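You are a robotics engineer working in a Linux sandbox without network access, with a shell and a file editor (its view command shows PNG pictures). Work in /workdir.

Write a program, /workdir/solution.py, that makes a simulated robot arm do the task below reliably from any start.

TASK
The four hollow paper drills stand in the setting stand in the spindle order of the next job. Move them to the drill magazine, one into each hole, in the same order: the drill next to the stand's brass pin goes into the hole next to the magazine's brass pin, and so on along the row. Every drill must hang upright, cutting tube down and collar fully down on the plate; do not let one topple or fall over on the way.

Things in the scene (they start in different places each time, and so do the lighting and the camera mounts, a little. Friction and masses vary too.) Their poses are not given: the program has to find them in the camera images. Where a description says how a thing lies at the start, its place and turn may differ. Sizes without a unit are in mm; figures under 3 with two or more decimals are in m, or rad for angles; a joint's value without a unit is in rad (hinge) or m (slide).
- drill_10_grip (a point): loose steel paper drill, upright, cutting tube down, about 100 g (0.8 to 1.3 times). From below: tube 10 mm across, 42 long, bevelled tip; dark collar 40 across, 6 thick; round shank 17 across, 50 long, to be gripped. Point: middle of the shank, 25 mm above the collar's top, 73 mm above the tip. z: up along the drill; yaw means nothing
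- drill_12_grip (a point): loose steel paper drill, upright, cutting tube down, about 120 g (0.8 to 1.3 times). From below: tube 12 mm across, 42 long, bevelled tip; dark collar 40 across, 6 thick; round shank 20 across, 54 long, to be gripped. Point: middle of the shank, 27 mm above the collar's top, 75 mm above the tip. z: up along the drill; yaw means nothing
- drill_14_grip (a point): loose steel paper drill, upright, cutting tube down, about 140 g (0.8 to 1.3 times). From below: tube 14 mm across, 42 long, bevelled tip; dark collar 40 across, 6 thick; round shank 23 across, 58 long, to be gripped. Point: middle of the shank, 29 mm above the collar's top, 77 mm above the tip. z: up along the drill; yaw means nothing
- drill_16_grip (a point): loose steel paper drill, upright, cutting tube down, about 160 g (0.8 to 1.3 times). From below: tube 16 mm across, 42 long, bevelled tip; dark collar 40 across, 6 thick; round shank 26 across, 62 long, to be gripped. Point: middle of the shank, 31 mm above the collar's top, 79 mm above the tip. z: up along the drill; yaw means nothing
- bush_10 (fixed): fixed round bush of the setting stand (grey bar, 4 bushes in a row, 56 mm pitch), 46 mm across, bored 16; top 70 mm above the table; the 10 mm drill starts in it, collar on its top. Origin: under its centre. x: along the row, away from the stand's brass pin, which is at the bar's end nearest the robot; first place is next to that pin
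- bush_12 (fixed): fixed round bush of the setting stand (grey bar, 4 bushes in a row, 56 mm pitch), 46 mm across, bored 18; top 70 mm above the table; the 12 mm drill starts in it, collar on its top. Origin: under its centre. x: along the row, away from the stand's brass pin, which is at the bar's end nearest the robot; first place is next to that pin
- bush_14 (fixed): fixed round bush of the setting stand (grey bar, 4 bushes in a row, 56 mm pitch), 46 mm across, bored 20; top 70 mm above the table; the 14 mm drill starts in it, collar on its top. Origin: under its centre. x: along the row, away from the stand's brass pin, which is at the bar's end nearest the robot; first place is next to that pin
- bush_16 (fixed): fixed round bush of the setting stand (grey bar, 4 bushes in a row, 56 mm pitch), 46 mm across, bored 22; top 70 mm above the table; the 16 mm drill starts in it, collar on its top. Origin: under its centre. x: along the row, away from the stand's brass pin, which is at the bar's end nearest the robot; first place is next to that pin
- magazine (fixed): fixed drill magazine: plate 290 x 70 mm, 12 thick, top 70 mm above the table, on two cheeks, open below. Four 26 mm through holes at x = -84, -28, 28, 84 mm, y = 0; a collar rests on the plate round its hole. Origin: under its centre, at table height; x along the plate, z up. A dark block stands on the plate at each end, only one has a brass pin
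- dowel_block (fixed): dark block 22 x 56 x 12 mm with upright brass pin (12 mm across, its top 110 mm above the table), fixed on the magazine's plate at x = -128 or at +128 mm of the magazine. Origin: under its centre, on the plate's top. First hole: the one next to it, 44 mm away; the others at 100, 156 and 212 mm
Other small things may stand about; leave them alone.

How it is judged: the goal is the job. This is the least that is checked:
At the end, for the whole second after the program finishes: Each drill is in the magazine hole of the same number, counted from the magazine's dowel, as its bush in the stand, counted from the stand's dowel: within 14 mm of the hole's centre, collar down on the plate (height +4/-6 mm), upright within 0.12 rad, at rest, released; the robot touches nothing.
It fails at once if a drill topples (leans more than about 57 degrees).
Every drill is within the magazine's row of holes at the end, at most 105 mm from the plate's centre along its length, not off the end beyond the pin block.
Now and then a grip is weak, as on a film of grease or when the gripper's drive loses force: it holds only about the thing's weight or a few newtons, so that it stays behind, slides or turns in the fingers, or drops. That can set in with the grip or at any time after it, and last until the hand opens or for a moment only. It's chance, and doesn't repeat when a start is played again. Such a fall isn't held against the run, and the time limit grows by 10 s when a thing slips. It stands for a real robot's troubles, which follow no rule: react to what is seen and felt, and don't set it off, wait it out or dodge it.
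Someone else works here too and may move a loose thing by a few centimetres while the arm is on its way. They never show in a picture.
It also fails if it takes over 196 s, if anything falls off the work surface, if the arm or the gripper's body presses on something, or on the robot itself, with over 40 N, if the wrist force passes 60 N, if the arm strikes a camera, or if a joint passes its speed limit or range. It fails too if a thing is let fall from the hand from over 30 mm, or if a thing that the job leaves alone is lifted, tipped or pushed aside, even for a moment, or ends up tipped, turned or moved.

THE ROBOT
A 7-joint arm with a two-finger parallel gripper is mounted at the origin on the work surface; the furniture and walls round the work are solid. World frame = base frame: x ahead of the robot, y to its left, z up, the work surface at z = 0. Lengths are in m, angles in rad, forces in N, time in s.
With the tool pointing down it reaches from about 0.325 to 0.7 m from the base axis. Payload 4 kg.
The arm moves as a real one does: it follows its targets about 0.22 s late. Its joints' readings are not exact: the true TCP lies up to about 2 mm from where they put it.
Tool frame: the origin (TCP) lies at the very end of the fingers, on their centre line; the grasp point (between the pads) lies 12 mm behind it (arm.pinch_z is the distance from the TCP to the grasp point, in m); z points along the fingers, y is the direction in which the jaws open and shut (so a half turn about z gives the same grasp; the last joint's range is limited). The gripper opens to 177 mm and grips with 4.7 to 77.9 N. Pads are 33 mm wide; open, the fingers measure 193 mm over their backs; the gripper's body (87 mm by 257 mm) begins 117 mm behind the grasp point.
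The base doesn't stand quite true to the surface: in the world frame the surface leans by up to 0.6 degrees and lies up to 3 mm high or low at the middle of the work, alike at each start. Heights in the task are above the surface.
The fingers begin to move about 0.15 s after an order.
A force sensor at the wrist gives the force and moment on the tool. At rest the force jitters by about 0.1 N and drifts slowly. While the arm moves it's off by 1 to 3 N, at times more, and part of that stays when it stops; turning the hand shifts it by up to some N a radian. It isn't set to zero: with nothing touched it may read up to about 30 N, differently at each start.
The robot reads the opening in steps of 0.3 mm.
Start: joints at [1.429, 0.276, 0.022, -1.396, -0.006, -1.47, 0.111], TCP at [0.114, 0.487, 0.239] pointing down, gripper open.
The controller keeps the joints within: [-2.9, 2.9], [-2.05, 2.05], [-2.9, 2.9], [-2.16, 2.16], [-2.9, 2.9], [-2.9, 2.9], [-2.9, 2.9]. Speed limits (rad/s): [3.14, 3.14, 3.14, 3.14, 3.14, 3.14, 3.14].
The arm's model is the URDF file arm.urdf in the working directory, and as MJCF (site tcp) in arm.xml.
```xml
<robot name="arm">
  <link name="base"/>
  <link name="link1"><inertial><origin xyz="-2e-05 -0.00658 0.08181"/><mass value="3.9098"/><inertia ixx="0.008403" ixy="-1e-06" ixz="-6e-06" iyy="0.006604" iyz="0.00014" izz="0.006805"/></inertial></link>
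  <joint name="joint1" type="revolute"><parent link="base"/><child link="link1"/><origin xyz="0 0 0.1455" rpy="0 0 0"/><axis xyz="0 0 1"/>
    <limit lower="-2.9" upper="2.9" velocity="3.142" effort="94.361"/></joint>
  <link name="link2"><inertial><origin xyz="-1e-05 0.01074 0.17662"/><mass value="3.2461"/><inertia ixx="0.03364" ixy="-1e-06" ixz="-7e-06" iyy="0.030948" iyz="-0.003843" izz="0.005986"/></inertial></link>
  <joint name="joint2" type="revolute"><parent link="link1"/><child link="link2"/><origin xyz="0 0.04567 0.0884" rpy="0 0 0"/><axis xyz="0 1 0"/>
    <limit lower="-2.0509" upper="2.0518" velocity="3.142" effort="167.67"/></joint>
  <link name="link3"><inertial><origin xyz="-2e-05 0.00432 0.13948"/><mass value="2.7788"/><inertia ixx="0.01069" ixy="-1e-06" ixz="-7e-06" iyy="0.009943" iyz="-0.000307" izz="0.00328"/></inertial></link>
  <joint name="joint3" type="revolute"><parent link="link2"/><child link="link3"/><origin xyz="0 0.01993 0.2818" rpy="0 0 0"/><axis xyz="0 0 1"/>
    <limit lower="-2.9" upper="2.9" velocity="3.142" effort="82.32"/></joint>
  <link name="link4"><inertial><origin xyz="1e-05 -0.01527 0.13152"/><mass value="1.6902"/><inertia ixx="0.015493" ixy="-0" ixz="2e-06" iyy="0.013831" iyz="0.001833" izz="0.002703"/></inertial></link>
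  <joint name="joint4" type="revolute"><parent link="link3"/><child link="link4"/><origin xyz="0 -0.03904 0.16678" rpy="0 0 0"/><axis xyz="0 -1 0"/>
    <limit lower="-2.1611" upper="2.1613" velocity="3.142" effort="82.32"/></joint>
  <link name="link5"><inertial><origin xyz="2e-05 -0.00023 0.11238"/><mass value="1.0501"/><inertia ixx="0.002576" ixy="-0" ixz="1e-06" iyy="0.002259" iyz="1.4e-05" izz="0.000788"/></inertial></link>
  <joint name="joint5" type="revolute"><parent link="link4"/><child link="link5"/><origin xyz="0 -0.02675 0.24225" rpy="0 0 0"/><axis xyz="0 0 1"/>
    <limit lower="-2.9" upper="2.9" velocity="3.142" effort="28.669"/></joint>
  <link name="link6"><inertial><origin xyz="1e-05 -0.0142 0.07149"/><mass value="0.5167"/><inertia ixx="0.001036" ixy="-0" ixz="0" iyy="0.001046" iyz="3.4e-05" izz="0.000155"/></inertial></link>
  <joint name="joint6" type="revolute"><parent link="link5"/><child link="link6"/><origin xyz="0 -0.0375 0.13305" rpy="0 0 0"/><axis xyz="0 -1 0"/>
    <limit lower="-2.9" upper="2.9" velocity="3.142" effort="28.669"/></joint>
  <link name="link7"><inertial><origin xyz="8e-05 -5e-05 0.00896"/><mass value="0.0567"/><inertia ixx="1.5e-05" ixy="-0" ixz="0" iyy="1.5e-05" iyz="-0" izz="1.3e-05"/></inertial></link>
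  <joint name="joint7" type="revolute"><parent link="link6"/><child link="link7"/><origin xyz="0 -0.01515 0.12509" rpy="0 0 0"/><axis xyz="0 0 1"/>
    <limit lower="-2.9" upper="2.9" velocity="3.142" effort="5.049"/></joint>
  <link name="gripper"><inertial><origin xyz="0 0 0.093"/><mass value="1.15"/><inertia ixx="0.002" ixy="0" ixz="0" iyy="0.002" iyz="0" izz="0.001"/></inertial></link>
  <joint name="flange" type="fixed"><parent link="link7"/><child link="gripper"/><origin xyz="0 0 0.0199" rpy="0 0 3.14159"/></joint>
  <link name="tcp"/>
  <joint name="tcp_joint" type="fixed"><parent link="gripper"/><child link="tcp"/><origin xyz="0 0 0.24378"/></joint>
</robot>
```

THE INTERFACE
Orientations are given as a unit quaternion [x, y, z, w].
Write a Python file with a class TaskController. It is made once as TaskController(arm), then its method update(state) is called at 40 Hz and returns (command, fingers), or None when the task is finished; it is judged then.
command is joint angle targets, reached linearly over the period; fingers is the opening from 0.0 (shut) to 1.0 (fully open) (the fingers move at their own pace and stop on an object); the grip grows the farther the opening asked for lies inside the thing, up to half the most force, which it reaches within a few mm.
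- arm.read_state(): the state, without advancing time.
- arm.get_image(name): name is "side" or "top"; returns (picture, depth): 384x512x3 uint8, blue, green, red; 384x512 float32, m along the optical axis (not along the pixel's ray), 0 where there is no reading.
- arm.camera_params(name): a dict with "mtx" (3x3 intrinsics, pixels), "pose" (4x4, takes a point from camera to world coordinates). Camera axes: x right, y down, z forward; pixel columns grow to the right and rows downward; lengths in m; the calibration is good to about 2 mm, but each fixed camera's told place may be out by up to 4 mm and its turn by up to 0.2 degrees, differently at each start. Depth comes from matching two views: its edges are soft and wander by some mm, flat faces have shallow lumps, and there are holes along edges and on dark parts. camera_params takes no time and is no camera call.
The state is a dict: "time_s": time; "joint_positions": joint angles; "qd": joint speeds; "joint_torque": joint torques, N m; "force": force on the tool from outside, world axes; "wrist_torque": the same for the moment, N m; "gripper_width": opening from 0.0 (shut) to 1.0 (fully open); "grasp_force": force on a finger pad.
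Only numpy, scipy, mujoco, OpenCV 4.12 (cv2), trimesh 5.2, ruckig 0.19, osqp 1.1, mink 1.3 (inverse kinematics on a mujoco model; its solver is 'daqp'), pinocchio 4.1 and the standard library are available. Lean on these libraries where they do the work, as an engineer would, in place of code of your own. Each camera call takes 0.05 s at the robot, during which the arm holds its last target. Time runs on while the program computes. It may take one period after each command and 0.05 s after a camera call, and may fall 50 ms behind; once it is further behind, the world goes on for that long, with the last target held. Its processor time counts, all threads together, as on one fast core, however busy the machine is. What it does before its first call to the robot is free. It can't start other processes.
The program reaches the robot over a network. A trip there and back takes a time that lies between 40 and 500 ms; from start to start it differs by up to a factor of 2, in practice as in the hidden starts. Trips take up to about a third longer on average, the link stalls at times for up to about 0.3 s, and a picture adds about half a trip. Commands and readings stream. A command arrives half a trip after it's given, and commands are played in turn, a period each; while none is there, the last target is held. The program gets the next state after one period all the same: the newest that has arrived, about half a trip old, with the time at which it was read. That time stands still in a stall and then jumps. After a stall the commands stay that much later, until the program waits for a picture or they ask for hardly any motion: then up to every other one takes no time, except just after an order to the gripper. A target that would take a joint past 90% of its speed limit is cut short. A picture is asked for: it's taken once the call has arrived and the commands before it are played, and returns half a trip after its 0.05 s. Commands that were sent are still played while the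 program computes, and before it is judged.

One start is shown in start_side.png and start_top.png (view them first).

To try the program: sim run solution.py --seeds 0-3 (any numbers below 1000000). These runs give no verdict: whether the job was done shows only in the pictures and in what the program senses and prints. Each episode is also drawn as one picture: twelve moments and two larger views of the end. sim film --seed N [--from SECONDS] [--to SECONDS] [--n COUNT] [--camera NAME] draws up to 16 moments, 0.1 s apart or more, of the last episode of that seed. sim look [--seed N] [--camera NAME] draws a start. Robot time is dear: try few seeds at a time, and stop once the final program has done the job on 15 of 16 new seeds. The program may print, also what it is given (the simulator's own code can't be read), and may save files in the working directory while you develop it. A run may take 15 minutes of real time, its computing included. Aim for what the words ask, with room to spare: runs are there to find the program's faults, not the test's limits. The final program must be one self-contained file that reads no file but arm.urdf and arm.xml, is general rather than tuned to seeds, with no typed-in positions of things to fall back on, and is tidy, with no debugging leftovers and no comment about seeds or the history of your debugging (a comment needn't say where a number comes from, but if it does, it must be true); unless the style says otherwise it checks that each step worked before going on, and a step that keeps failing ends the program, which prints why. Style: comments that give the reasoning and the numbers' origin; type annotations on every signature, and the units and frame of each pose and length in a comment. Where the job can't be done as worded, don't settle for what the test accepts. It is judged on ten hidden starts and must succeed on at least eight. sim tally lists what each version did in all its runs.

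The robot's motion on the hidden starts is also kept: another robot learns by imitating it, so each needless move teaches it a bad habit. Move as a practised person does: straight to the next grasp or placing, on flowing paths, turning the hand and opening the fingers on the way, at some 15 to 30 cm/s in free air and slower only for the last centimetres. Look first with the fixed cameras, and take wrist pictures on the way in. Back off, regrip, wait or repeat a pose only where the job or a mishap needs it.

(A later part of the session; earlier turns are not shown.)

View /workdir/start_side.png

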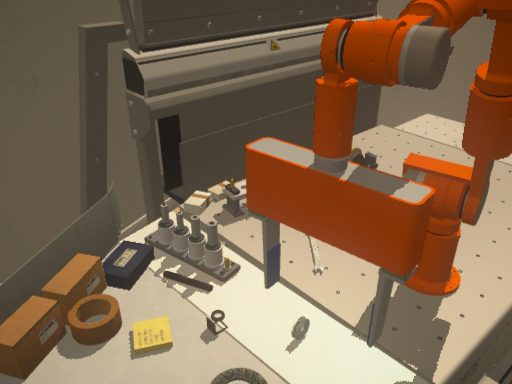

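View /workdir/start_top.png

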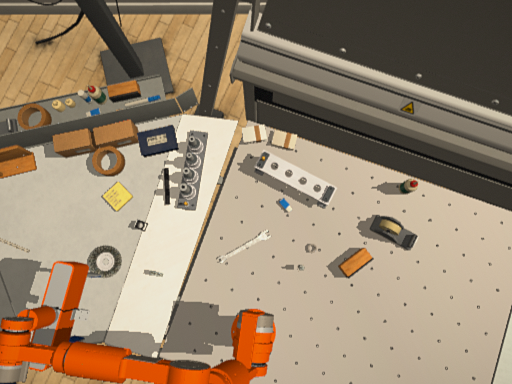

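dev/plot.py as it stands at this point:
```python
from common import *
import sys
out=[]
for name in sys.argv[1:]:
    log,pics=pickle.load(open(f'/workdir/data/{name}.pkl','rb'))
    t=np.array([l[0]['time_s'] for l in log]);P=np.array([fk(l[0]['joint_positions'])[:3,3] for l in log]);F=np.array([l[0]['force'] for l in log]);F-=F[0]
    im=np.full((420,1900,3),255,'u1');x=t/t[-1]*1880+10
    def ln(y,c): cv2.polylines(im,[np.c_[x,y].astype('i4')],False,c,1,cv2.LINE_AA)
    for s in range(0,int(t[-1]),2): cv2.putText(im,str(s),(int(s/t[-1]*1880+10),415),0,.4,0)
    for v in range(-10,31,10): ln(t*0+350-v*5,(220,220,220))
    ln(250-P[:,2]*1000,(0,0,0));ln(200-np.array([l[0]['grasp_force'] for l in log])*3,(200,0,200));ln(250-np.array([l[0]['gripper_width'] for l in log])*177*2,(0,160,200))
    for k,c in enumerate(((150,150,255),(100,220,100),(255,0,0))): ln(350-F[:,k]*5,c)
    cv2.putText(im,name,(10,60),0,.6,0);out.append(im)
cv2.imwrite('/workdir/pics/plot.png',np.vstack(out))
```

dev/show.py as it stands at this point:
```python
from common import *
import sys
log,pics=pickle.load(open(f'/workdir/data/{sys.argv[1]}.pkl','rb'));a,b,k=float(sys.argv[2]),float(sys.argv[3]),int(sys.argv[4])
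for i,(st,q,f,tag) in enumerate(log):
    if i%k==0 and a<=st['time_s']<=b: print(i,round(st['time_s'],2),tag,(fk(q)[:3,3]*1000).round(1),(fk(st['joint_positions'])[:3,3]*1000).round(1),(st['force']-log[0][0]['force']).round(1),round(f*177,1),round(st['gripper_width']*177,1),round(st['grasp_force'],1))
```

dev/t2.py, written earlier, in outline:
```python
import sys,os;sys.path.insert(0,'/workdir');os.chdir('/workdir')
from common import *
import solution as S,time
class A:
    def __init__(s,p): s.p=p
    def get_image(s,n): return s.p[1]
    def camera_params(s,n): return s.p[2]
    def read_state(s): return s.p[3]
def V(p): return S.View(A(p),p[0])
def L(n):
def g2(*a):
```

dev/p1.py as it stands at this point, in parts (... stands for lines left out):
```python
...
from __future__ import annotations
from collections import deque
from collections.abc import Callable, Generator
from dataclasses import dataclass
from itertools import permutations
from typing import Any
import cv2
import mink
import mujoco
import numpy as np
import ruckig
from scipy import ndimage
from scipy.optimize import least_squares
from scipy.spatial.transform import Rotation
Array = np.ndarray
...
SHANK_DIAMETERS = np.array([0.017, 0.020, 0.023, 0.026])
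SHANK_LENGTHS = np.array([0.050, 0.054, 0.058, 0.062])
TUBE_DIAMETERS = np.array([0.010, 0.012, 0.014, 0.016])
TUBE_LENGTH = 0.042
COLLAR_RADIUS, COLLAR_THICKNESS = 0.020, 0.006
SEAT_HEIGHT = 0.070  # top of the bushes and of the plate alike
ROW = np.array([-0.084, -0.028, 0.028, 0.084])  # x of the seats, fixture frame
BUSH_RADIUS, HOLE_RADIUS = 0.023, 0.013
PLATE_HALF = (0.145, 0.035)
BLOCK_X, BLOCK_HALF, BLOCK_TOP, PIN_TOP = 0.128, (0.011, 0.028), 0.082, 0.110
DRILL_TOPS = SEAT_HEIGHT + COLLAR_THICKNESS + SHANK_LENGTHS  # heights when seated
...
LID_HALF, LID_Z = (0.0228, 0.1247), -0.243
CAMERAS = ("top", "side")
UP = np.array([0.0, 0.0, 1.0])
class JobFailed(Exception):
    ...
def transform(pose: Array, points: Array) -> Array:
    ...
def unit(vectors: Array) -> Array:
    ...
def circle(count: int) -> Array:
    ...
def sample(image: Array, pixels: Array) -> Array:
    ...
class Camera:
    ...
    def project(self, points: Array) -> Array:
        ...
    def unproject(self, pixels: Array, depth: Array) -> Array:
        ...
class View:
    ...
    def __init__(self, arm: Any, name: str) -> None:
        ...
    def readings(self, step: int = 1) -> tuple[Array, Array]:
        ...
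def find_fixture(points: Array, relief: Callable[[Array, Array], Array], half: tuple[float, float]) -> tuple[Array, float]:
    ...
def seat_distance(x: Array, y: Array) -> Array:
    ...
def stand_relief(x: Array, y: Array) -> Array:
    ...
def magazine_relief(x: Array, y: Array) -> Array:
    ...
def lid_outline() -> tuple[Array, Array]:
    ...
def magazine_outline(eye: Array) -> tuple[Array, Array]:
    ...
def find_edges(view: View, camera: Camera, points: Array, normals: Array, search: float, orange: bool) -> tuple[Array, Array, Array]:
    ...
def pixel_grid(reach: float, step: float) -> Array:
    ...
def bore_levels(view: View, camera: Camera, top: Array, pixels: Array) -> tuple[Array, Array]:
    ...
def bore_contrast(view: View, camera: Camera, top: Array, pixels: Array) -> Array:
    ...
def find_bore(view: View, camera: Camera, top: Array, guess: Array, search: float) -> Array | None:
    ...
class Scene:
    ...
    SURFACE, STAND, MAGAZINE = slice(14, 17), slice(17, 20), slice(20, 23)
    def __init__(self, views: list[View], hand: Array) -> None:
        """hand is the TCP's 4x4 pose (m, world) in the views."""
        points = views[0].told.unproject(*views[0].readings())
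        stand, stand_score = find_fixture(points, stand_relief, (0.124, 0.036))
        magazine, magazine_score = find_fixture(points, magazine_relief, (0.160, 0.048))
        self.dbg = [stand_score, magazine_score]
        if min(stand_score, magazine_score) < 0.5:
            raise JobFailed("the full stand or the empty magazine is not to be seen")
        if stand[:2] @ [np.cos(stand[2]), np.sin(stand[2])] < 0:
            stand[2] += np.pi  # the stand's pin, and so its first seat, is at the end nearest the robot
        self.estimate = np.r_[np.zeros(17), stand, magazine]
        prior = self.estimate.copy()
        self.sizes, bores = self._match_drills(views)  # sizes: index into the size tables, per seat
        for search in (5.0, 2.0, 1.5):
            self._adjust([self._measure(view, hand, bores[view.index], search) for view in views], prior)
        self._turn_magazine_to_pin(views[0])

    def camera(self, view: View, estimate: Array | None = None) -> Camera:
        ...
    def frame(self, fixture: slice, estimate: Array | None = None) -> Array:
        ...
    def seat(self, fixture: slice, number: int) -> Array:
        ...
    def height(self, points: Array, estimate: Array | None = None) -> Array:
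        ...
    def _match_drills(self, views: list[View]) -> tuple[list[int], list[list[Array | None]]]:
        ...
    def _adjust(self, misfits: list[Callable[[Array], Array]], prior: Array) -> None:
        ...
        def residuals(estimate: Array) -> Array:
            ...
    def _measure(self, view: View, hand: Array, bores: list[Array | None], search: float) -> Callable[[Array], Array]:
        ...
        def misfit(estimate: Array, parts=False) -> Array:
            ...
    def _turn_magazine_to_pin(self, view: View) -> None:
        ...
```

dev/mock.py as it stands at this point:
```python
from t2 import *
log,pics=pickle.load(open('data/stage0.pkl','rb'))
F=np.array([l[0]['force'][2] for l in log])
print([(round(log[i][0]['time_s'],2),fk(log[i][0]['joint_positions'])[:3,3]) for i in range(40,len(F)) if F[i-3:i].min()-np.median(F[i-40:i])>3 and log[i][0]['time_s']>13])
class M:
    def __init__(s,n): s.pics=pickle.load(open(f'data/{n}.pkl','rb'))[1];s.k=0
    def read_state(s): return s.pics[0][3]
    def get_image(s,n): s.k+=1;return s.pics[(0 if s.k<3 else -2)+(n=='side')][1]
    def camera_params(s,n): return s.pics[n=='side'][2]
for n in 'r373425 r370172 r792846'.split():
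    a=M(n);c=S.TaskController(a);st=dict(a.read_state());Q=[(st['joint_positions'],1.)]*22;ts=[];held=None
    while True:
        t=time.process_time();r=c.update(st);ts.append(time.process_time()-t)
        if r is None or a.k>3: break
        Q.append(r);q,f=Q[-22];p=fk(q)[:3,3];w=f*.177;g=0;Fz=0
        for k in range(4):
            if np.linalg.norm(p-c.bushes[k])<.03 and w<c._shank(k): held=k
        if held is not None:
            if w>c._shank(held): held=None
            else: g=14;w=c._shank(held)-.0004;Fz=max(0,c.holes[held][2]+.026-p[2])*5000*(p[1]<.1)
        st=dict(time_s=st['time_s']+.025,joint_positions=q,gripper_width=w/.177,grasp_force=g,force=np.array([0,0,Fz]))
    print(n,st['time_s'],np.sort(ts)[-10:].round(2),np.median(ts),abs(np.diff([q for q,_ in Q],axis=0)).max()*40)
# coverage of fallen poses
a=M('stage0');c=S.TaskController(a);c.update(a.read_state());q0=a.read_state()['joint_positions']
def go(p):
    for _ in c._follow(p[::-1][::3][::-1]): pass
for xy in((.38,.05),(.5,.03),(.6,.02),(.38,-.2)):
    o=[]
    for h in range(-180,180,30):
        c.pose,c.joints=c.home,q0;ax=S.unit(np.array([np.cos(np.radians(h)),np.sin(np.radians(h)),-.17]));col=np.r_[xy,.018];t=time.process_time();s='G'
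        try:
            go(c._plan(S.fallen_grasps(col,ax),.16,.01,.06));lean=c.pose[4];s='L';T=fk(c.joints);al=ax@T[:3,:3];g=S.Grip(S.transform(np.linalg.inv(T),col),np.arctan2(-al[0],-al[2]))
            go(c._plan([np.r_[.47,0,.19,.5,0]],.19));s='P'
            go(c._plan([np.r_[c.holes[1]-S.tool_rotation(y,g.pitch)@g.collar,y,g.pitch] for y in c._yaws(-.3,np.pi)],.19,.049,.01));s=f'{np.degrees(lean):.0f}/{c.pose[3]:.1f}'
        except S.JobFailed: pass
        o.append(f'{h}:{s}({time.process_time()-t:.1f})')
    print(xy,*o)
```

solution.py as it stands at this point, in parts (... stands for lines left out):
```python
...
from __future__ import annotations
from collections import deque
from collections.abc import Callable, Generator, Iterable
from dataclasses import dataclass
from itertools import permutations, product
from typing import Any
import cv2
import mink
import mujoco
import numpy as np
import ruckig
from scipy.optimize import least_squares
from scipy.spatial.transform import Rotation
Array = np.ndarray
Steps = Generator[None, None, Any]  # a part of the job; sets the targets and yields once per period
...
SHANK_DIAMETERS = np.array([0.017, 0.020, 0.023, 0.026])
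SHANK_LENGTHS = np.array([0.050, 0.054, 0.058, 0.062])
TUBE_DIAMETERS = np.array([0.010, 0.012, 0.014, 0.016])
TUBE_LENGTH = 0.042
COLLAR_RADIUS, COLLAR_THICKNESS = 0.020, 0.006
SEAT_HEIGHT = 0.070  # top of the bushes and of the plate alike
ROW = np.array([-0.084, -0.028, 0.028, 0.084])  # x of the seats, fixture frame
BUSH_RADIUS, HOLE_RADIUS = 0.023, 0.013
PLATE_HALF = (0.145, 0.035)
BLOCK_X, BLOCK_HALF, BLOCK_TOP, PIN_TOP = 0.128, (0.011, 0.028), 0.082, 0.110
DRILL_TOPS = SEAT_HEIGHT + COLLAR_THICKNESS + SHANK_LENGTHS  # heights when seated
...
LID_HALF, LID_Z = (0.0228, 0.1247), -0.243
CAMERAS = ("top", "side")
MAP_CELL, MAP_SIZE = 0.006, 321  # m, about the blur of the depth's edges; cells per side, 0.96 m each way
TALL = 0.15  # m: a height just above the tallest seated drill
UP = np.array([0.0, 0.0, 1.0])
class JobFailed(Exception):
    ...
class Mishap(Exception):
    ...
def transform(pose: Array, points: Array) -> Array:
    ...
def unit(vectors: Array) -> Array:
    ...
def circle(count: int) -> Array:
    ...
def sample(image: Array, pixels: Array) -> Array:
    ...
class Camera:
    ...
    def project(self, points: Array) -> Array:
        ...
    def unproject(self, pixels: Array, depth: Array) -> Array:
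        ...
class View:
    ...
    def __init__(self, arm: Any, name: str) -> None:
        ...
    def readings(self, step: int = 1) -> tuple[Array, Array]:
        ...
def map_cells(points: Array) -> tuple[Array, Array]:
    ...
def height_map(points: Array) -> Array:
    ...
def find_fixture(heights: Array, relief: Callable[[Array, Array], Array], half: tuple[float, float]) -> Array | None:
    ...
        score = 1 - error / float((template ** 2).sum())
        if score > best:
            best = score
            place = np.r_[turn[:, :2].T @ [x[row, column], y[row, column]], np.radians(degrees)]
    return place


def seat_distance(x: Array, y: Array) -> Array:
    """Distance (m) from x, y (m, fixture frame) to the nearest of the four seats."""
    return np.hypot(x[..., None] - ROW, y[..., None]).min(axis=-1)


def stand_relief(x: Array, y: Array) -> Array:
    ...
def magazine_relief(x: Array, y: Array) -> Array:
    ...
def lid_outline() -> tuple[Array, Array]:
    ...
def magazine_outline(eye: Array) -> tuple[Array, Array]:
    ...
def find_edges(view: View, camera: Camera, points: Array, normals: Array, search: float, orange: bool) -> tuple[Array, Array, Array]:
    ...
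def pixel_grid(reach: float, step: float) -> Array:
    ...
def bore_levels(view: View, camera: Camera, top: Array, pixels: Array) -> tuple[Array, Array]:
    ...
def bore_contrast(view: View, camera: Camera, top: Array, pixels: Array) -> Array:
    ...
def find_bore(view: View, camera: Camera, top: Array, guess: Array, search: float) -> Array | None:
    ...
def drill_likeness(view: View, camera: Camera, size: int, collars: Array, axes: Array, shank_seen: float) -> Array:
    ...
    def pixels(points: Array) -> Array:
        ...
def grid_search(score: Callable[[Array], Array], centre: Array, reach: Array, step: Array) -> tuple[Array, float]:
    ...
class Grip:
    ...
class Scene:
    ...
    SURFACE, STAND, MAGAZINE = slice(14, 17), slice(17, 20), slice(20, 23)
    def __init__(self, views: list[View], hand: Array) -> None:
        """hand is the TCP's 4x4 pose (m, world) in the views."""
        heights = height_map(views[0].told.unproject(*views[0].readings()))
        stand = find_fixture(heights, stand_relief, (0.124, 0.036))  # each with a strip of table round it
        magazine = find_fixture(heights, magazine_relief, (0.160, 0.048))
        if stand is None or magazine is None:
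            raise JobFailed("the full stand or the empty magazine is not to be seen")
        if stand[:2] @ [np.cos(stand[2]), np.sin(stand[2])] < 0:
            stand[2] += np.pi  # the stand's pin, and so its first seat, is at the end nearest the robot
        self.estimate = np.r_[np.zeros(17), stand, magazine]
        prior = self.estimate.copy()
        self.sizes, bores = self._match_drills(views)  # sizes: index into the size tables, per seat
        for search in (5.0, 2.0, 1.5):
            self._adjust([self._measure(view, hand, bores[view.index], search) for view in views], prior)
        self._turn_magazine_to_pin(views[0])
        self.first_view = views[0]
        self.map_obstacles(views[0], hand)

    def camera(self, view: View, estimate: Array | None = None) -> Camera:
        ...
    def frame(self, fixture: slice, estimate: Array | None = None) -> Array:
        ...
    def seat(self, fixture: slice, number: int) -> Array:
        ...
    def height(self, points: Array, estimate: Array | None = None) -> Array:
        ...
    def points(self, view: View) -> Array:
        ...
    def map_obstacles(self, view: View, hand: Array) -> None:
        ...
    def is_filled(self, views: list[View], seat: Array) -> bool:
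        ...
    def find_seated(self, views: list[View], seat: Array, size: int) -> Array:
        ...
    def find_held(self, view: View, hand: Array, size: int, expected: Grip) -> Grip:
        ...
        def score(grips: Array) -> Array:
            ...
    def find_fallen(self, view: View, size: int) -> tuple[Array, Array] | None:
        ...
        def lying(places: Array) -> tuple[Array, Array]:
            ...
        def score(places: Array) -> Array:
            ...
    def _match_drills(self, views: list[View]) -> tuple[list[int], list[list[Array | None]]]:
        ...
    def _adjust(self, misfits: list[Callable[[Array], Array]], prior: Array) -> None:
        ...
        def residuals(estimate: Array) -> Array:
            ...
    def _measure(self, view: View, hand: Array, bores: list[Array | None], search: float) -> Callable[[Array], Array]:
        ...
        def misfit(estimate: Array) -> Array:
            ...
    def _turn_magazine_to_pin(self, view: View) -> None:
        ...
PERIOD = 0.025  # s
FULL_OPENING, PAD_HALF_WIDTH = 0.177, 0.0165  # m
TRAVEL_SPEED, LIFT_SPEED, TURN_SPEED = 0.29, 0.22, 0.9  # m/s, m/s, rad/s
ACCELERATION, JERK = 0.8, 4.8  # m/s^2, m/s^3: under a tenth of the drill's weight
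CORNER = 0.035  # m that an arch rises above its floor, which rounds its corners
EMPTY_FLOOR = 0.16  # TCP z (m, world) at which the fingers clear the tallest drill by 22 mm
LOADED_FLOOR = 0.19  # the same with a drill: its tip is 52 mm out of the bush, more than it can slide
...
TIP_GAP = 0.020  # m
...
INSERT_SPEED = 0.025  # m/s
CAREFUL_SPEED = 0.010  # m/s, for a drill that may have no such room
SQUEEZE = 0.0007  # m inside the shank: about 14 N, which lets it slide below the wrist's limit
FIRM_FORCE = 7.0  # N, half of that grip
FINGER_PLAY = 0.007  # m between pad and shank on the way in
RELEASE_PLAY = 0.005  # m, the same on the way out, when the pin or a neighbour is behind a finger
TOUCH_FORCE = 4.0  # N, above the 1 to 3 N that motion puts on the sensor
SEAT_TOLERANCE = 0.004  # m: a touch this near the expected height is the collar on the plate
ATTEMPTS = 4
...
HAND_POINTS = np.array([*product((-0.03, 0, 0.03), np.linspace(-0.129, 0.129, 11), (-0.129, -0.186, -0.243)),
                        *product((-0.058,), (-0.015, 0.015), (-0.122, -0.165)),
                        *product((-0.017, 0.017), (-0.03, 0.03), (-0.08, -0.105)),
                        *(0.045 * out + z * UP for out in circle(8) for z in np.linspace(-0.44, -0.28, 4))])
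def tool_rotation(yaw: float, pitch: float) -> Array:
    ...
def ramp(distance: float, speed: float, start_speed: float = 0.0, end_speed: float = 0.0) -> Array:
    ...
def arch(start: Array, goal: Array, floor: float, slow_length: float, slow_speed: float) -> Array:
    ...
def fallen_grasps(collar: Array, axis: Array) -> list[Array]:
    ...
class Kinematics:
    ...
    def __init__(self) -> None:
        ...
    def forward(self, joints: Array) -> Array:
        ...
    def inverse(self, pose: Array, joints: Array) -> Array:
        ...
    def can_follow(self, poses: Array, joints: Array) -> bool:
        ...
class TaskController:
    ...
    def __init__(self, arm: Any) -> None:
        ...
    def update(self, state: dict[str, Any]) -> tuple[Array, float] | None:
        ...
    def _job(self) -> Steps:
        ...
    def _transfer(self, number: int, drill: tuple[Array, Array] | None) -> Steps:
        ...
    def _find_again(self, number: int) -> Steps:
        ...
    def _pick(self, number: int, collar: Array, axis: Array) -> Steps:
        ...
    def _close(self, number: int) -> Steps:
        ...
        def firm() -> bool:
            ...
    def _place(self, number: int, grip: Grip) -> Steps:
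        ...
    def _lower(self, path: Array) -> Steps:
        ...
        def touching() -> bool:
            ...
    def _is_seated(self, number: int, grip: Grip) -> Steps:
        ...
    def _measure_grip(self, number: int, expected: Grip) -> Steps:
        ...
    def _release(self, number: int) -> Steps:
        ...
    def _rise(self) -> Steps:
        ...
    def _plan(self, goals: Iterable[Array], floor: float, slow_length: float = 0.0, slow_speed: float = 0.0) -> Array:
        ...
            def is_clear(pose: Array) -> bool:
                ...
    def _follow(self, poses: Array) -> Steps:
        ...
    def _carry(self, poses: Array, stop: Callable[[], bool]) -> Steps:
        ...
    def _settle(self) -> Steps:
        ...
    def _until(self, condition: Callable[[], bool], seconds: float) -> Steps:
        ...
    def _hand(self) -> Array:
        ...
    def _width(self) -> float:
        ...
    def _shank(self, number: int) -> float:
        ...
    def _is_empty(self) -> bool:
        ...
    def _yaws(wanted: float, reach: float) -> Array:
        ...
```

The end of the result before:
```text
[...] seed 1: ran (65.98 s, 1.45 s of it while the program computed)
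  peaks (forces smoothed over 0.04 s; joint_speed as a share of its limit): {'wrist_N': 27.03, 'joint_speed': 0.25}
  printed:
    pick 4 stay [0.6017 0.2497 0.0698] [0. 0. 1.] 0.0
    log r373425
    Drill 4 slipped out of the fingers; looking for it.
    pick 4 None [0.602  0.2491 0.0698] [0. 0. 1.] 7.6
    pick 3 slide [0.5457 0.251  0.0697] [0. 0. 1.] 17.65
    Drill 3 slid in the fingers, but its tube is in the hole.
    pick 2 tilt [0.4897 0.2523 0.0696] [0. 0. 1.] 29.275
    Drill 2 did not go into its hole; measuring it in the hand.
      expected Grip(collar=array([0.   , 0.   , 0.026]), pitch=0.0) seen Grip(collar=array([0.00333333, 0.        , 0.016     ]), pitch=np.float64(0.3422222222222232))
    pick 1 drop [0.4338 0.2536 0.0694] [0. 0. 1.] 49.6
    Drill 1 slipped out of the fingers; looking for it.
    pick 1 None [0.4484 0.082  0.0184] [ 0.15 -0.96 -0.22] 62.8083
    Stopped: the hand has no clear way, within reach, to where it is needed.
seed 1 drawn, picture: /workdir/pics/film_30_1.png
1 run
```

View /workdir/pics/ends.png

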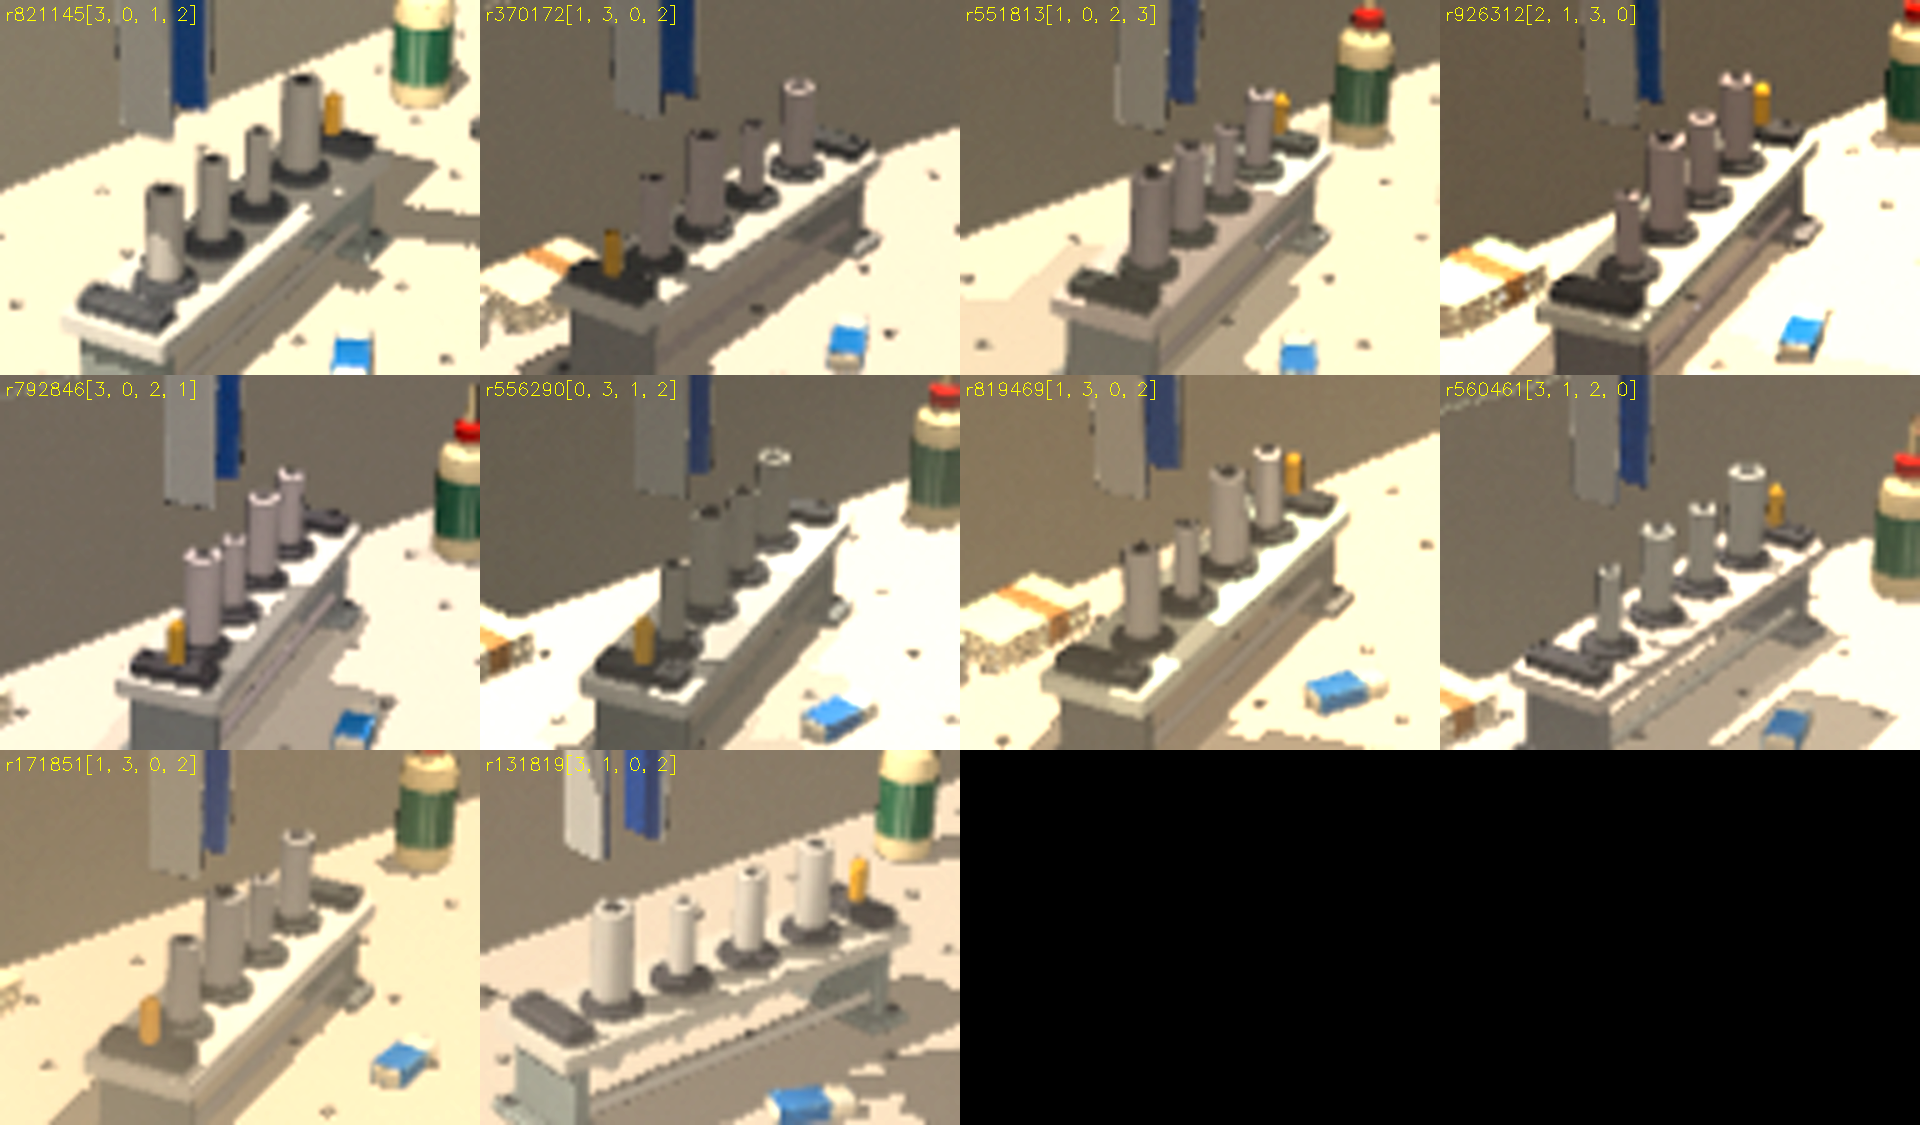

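```bash
cd /workdir/dev; cp ../data/r373425.pkl ../data/inj1.pkl; python plot.py r131819 r171851 inj1; python show.py inj1 62 70 20;  cat > t4.py <<'E'
from t2 import *
log,pics,sc=L('r131819');vs=[V(p) for p in pics[:2]];print(sc.estimate[17:20],sc.sizes)
H=S.height_map(vs[0].told.unproject(*vs[0].readings()));f=S.find_fixture(H,S.stand_relief,(.124,.036));print(f)
e=sc.estimate.copy();sc.estimate[17:20]=f;o,b=sc._match_drills(vs);sc.estimate=e;out=[]
for v,bb in zip(vs,b):
    pr=sc.camera(v).project(S.transform(sc.frame(sc.STAND),np.c_[S.ROW,np.zeros(4),S.DRILL_TOPS[sc.sizes]]));print([None if x is None else x-y for x,y in zip(bb,pr)])
    u,w=(pr.mean(0)-45).astype(int);im=cv2.resize(v.colour[w:w+90,u:u+90].astype('u1'),None,fx=9,fy=9,interpolation=0)
    for x in bb:
        if x is not None: cv2.circle(im,tuple(((x-[u,w]+.5)*9).astype(int)),2,(0,0,255),-1)
    out.append(im)
cv2.imwrite('pics/zoom.png',np.hstack(out))
E
python t4.py
```

View /workdir/pics/zoom.png

View /workdir/pics/plot.png

```text
2220 62.03 _transfer_find_again_follow [111.2 486.7 236.8] [169.  398.7 239.7] [0.9 0.1 0.7] 27.0 27.0 0.0
2240 62.53 _transfer_find_again_settle_until [111.2 486.7 236.8] [115.7 478.9 239.1] [-0.6  1.   0.7] 27.0 27.0 0.0
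[ 0.4927  0.2189 -0.4349] [3, 1, 0, 2]
[ 0.481   0.2134 -0.384 ]
[array([ 0.092 , -0.0199]), array([-0.1023,  0.0317]), array([-0.0958,  0.041 ]), array([ 0.0529, -0.1423])]
[None, None, array([12.2852, -0.791 ]), None]
```

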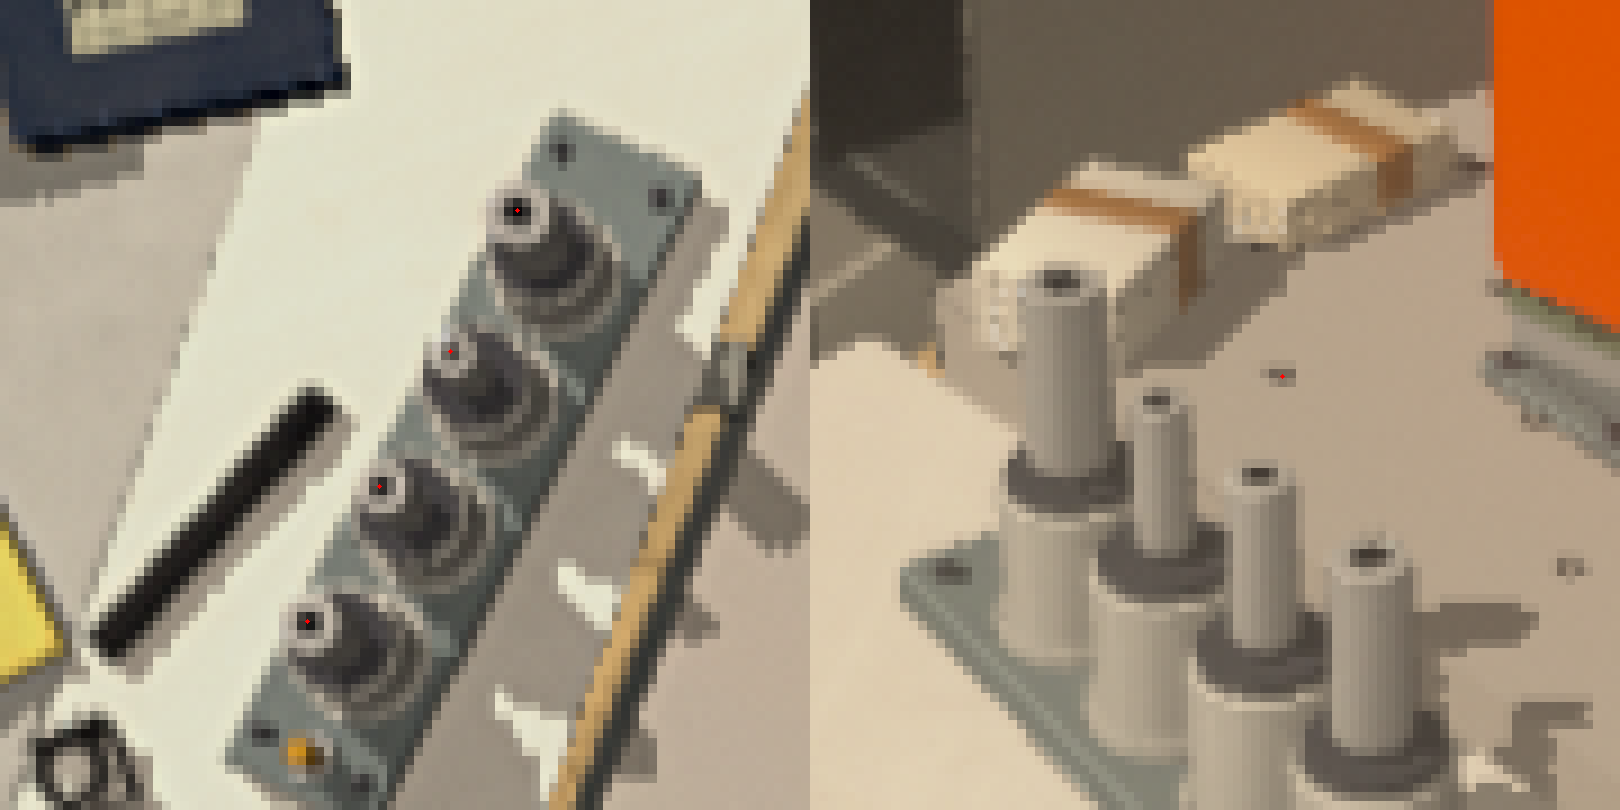

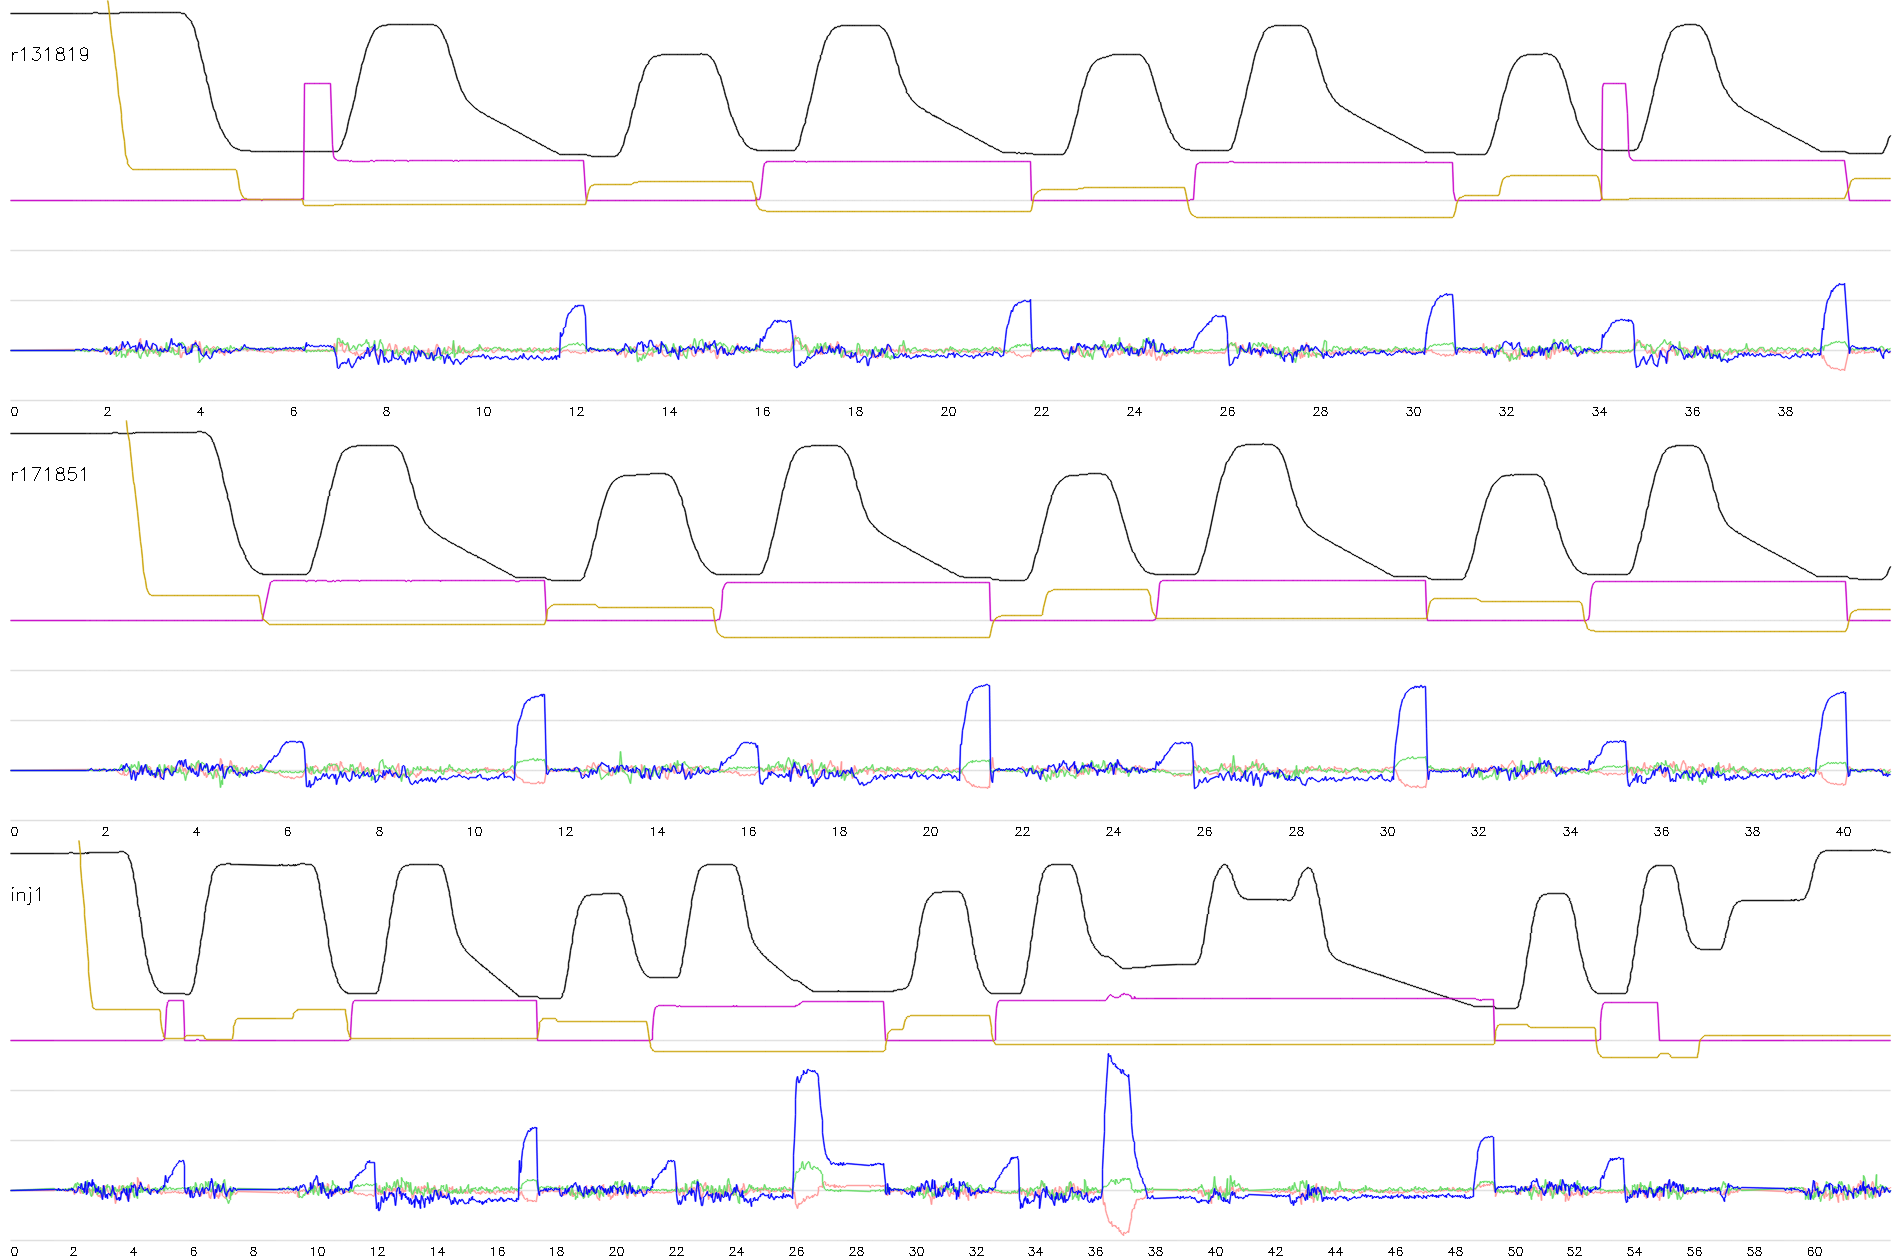

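```bash
cd /workdir; python - <<'E'
s=open('solution.py').read()
s=s.replace('''def seat_distance(''','''def recentre(place: Array, points: Array, half: tuple[float, float]) -> Array:
    """Move x, y (m, world) and yaw (rad) to the centre and long axis of the points (m) on a fixture.

    Only points within the half sizes (m) count. The relief's match alone is pulled about
    a centimetre towards the camera, since the table behind a fixture is hidden.
    """
    x, y, yaw = place
    local = (points - [x, y, 0]) @ cv2.Rodrigues(yaw * UP)[0]
    on_it = (abs(local[:, :2]) < half).all(axis=1)
    slope = np.polyfit(local[on_it, 0], local[on_it, 1], 1)[0]
    return np.r_[points[on_it, :2].mean(axis=0), yaw + slope]


def seat_distance(''',1)
s=s.replace("        heights = height_map(views[0].told.unproject(*views[0].readings()))\n","        points = views[0].told.unproject(*views[0].readings())\n        heights = height_map(points)\n")
open('solution.py','w').write(s)
E
cd dev; cat > t5.py <<'E'
from t2 import *
import glob
for f in sorted(glob.glob('data/r*.pkl')):
    log,pics,sc=L(f[5:-4]);v=V(pics[0]);P=v.told.unproject(*v.readings());H=S.height_map(P)
    a=S.find_fixture(H,S.stand_relief,(.124,.036));b=S.find_fixture(H,S.magazine_relief,(.16,.048))
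    Q=P[(P[:,2]>.1)&(P[:,2]<.15)];C=np.array([Q[np.linalg.norm(Q[:,:2]-a[:2]-x*np.array([np.cos(a[2]),np.sin(a[2])]),axis=1)<.028].mean(0) for x in S.ROW])
    a2=S.recentre(a,C,(.12,.04));b2=S.recentre(b,P[abs(P[:,2]-.07)<.02],(.165,.055))
    def e(x,y): d=x-y;d[2]=(d[2]+1.5708)%np.pi-1.5708;return (d*1000).round()
    print(f[5:-4],e(a,sc.estimate[17:20]),e(a2,sc.estimate[17:20]),'  ',e(b,sc.estimate[20:23]),e(b2,sc.estimate[20:23]))
exec('class M'+open('dev/mock.py').read().split("for n in 'r3")[0].split('class M')[1])
a=M('inj1');c=S.TaskController(a);c.update(a.read_state());v=V(a.pics[-2]);c.scene.map_obstacles(v,c._hand());col,ax=c.scene.find_fallen(v,0)
fing=np.outer([-1,1],[0,.0085+.014,0])
for g in S.fallen_grasps(col,ax):
    R=S.tool_rotation(*g[3:]);P=g[:3]+S.HAND_POINTS@R.T;m=P[:,2]-cv2.dilate(c.scene.heights,np.ones((7,7)))[S.map_cells(P)]
    print(g,c.scene.heights[S.map_cells(g[:3]+fing@R.T)],m.min().round(3),S.HAND_POINTS[m.argmin()],c.kinematics.can_follow(S.arch(c.home,g,.16,.01,.06),c.joints))
E
python t5.py
```

```text
r131819 [-12.  -6.  51.] [-9. -3.  9.]    [-3. -2. 33.] [-6. -1. -2.]
r147991 [ -2.  -2. -11.] [ 2.  0. 19.]    [ 3.  0. 21.] [4. 1. 4.]
r171851 [-1. -1. -2.] [-1. -1. -1.]    [  2.   1. -23.] [-1. -5. -6.]
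r370172 [-3. -8. 11.] [-4. -4. -5.]    [ 2. -3. -5.] [-1. -4. -1.]
r373425 [ -5.   0. -12.] [-4.  2.  4.]    [-0.  3. -3.] [-3.  5. 17.]
r551813 [ -6.  -3. -36.] [-6. -1.  3.]    [ -3.  -2. -18.] [ -5.   2. -11.]
r556290 [-4. -3. 33.] [-4. -4. 14.]    [  0.  -2. -26.] [-0. -2. 13.]
r560461 [-0. -1. 59.] [ 3. -1. 17.]    [ 2.  2. 17.] [3. 2. 9.]
r792846 [ -4.  -5. -32.] [-1. -3. 38.]    [ -2.  -4. -28.] [ -2.   0. -16.]
r819469 [-3. -4. -1.] [-2. -4. -6.]    [-2. -3. 19.] [-2.  1.  5.]
r821145 [-1. -2. 24.] [ 1. -2. 16.]    [ 5. -2. 21.] [ 1. -1.  8.]
r926312 [-6. -3.  3.] [-5. -2. 20.]    [ 3.  1. 33.] [-2. -0. -5.]
    search [ 0.6658 -0.21   -0.3749] 0.35 0.24
    search [ 0.4484  0.0813 -1.4194] 0.69 0.14
[ 0.4521  0.0566  0.015  -1.4194  0.7854] [0.0052 0.    ] -0.032 [ 0.017  0.03  -0.08 ] True
[ 0.4521  0.0566  0.015   1.7222 -0.7854] [0.     0.0052] -0.049 [-0.058 -0.015 -0.165] True
[ 0.4521  0.0566  0.015  -4.561  -0.7854] [0.     0.0052] -0.049 [-0.058 -0.015 -0.165] False
[ 0.4524  0.0548  0.0128 -1.4194  0.6109] [0.0052 0.    ] -0.023 [ 0.017  0.03  -0.08 ] True
[ 0.4524  0.0548  0.0128  1.7222 -0.6109] [0.     0.0052] -0.025 [-0.058 -0.015 -0.165] True
[ 0.4524  0.0548  0.0128 -4.561  -0.6109] [0.     0.0052] -0.025 [-0.058 -0.015 -0.165] False
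[ 0.4526  0.0534  0.0103 -1.4194  0.4363] [0.0073 0.    ] -0.016 [ 0.017  0.03  -0.08 ] True
[ 0.4526  0.0534  0.0103  1.7222 -0.4363] [0.     0.0073] -0.016 [-0.017 -0.03  -0.08 ] True
[ 0.4526  0.0534  0.0103 -4.561  -0.4363] [0.     0.0073] -0.016 [-0.017 -0.03  -0.08 ] False
[ 0.4528  0.0525  0.0076 -1.4194  0.2618] [0.0073 0.    ] -0.001 [ 0.017  0.03  -0.08 ] True
[ 0.4528  0.0525  0.0076  1.7222 -0.2618] [0.     0.0073] -0.001 [-0.017 -0.03  -0.08 ] True
[ 0.4528  0.0525  0.0076 -4.561  -0.2618] [0.     0.0073] -0.001 [-0.017 -0.03  -0.08 ] False
```

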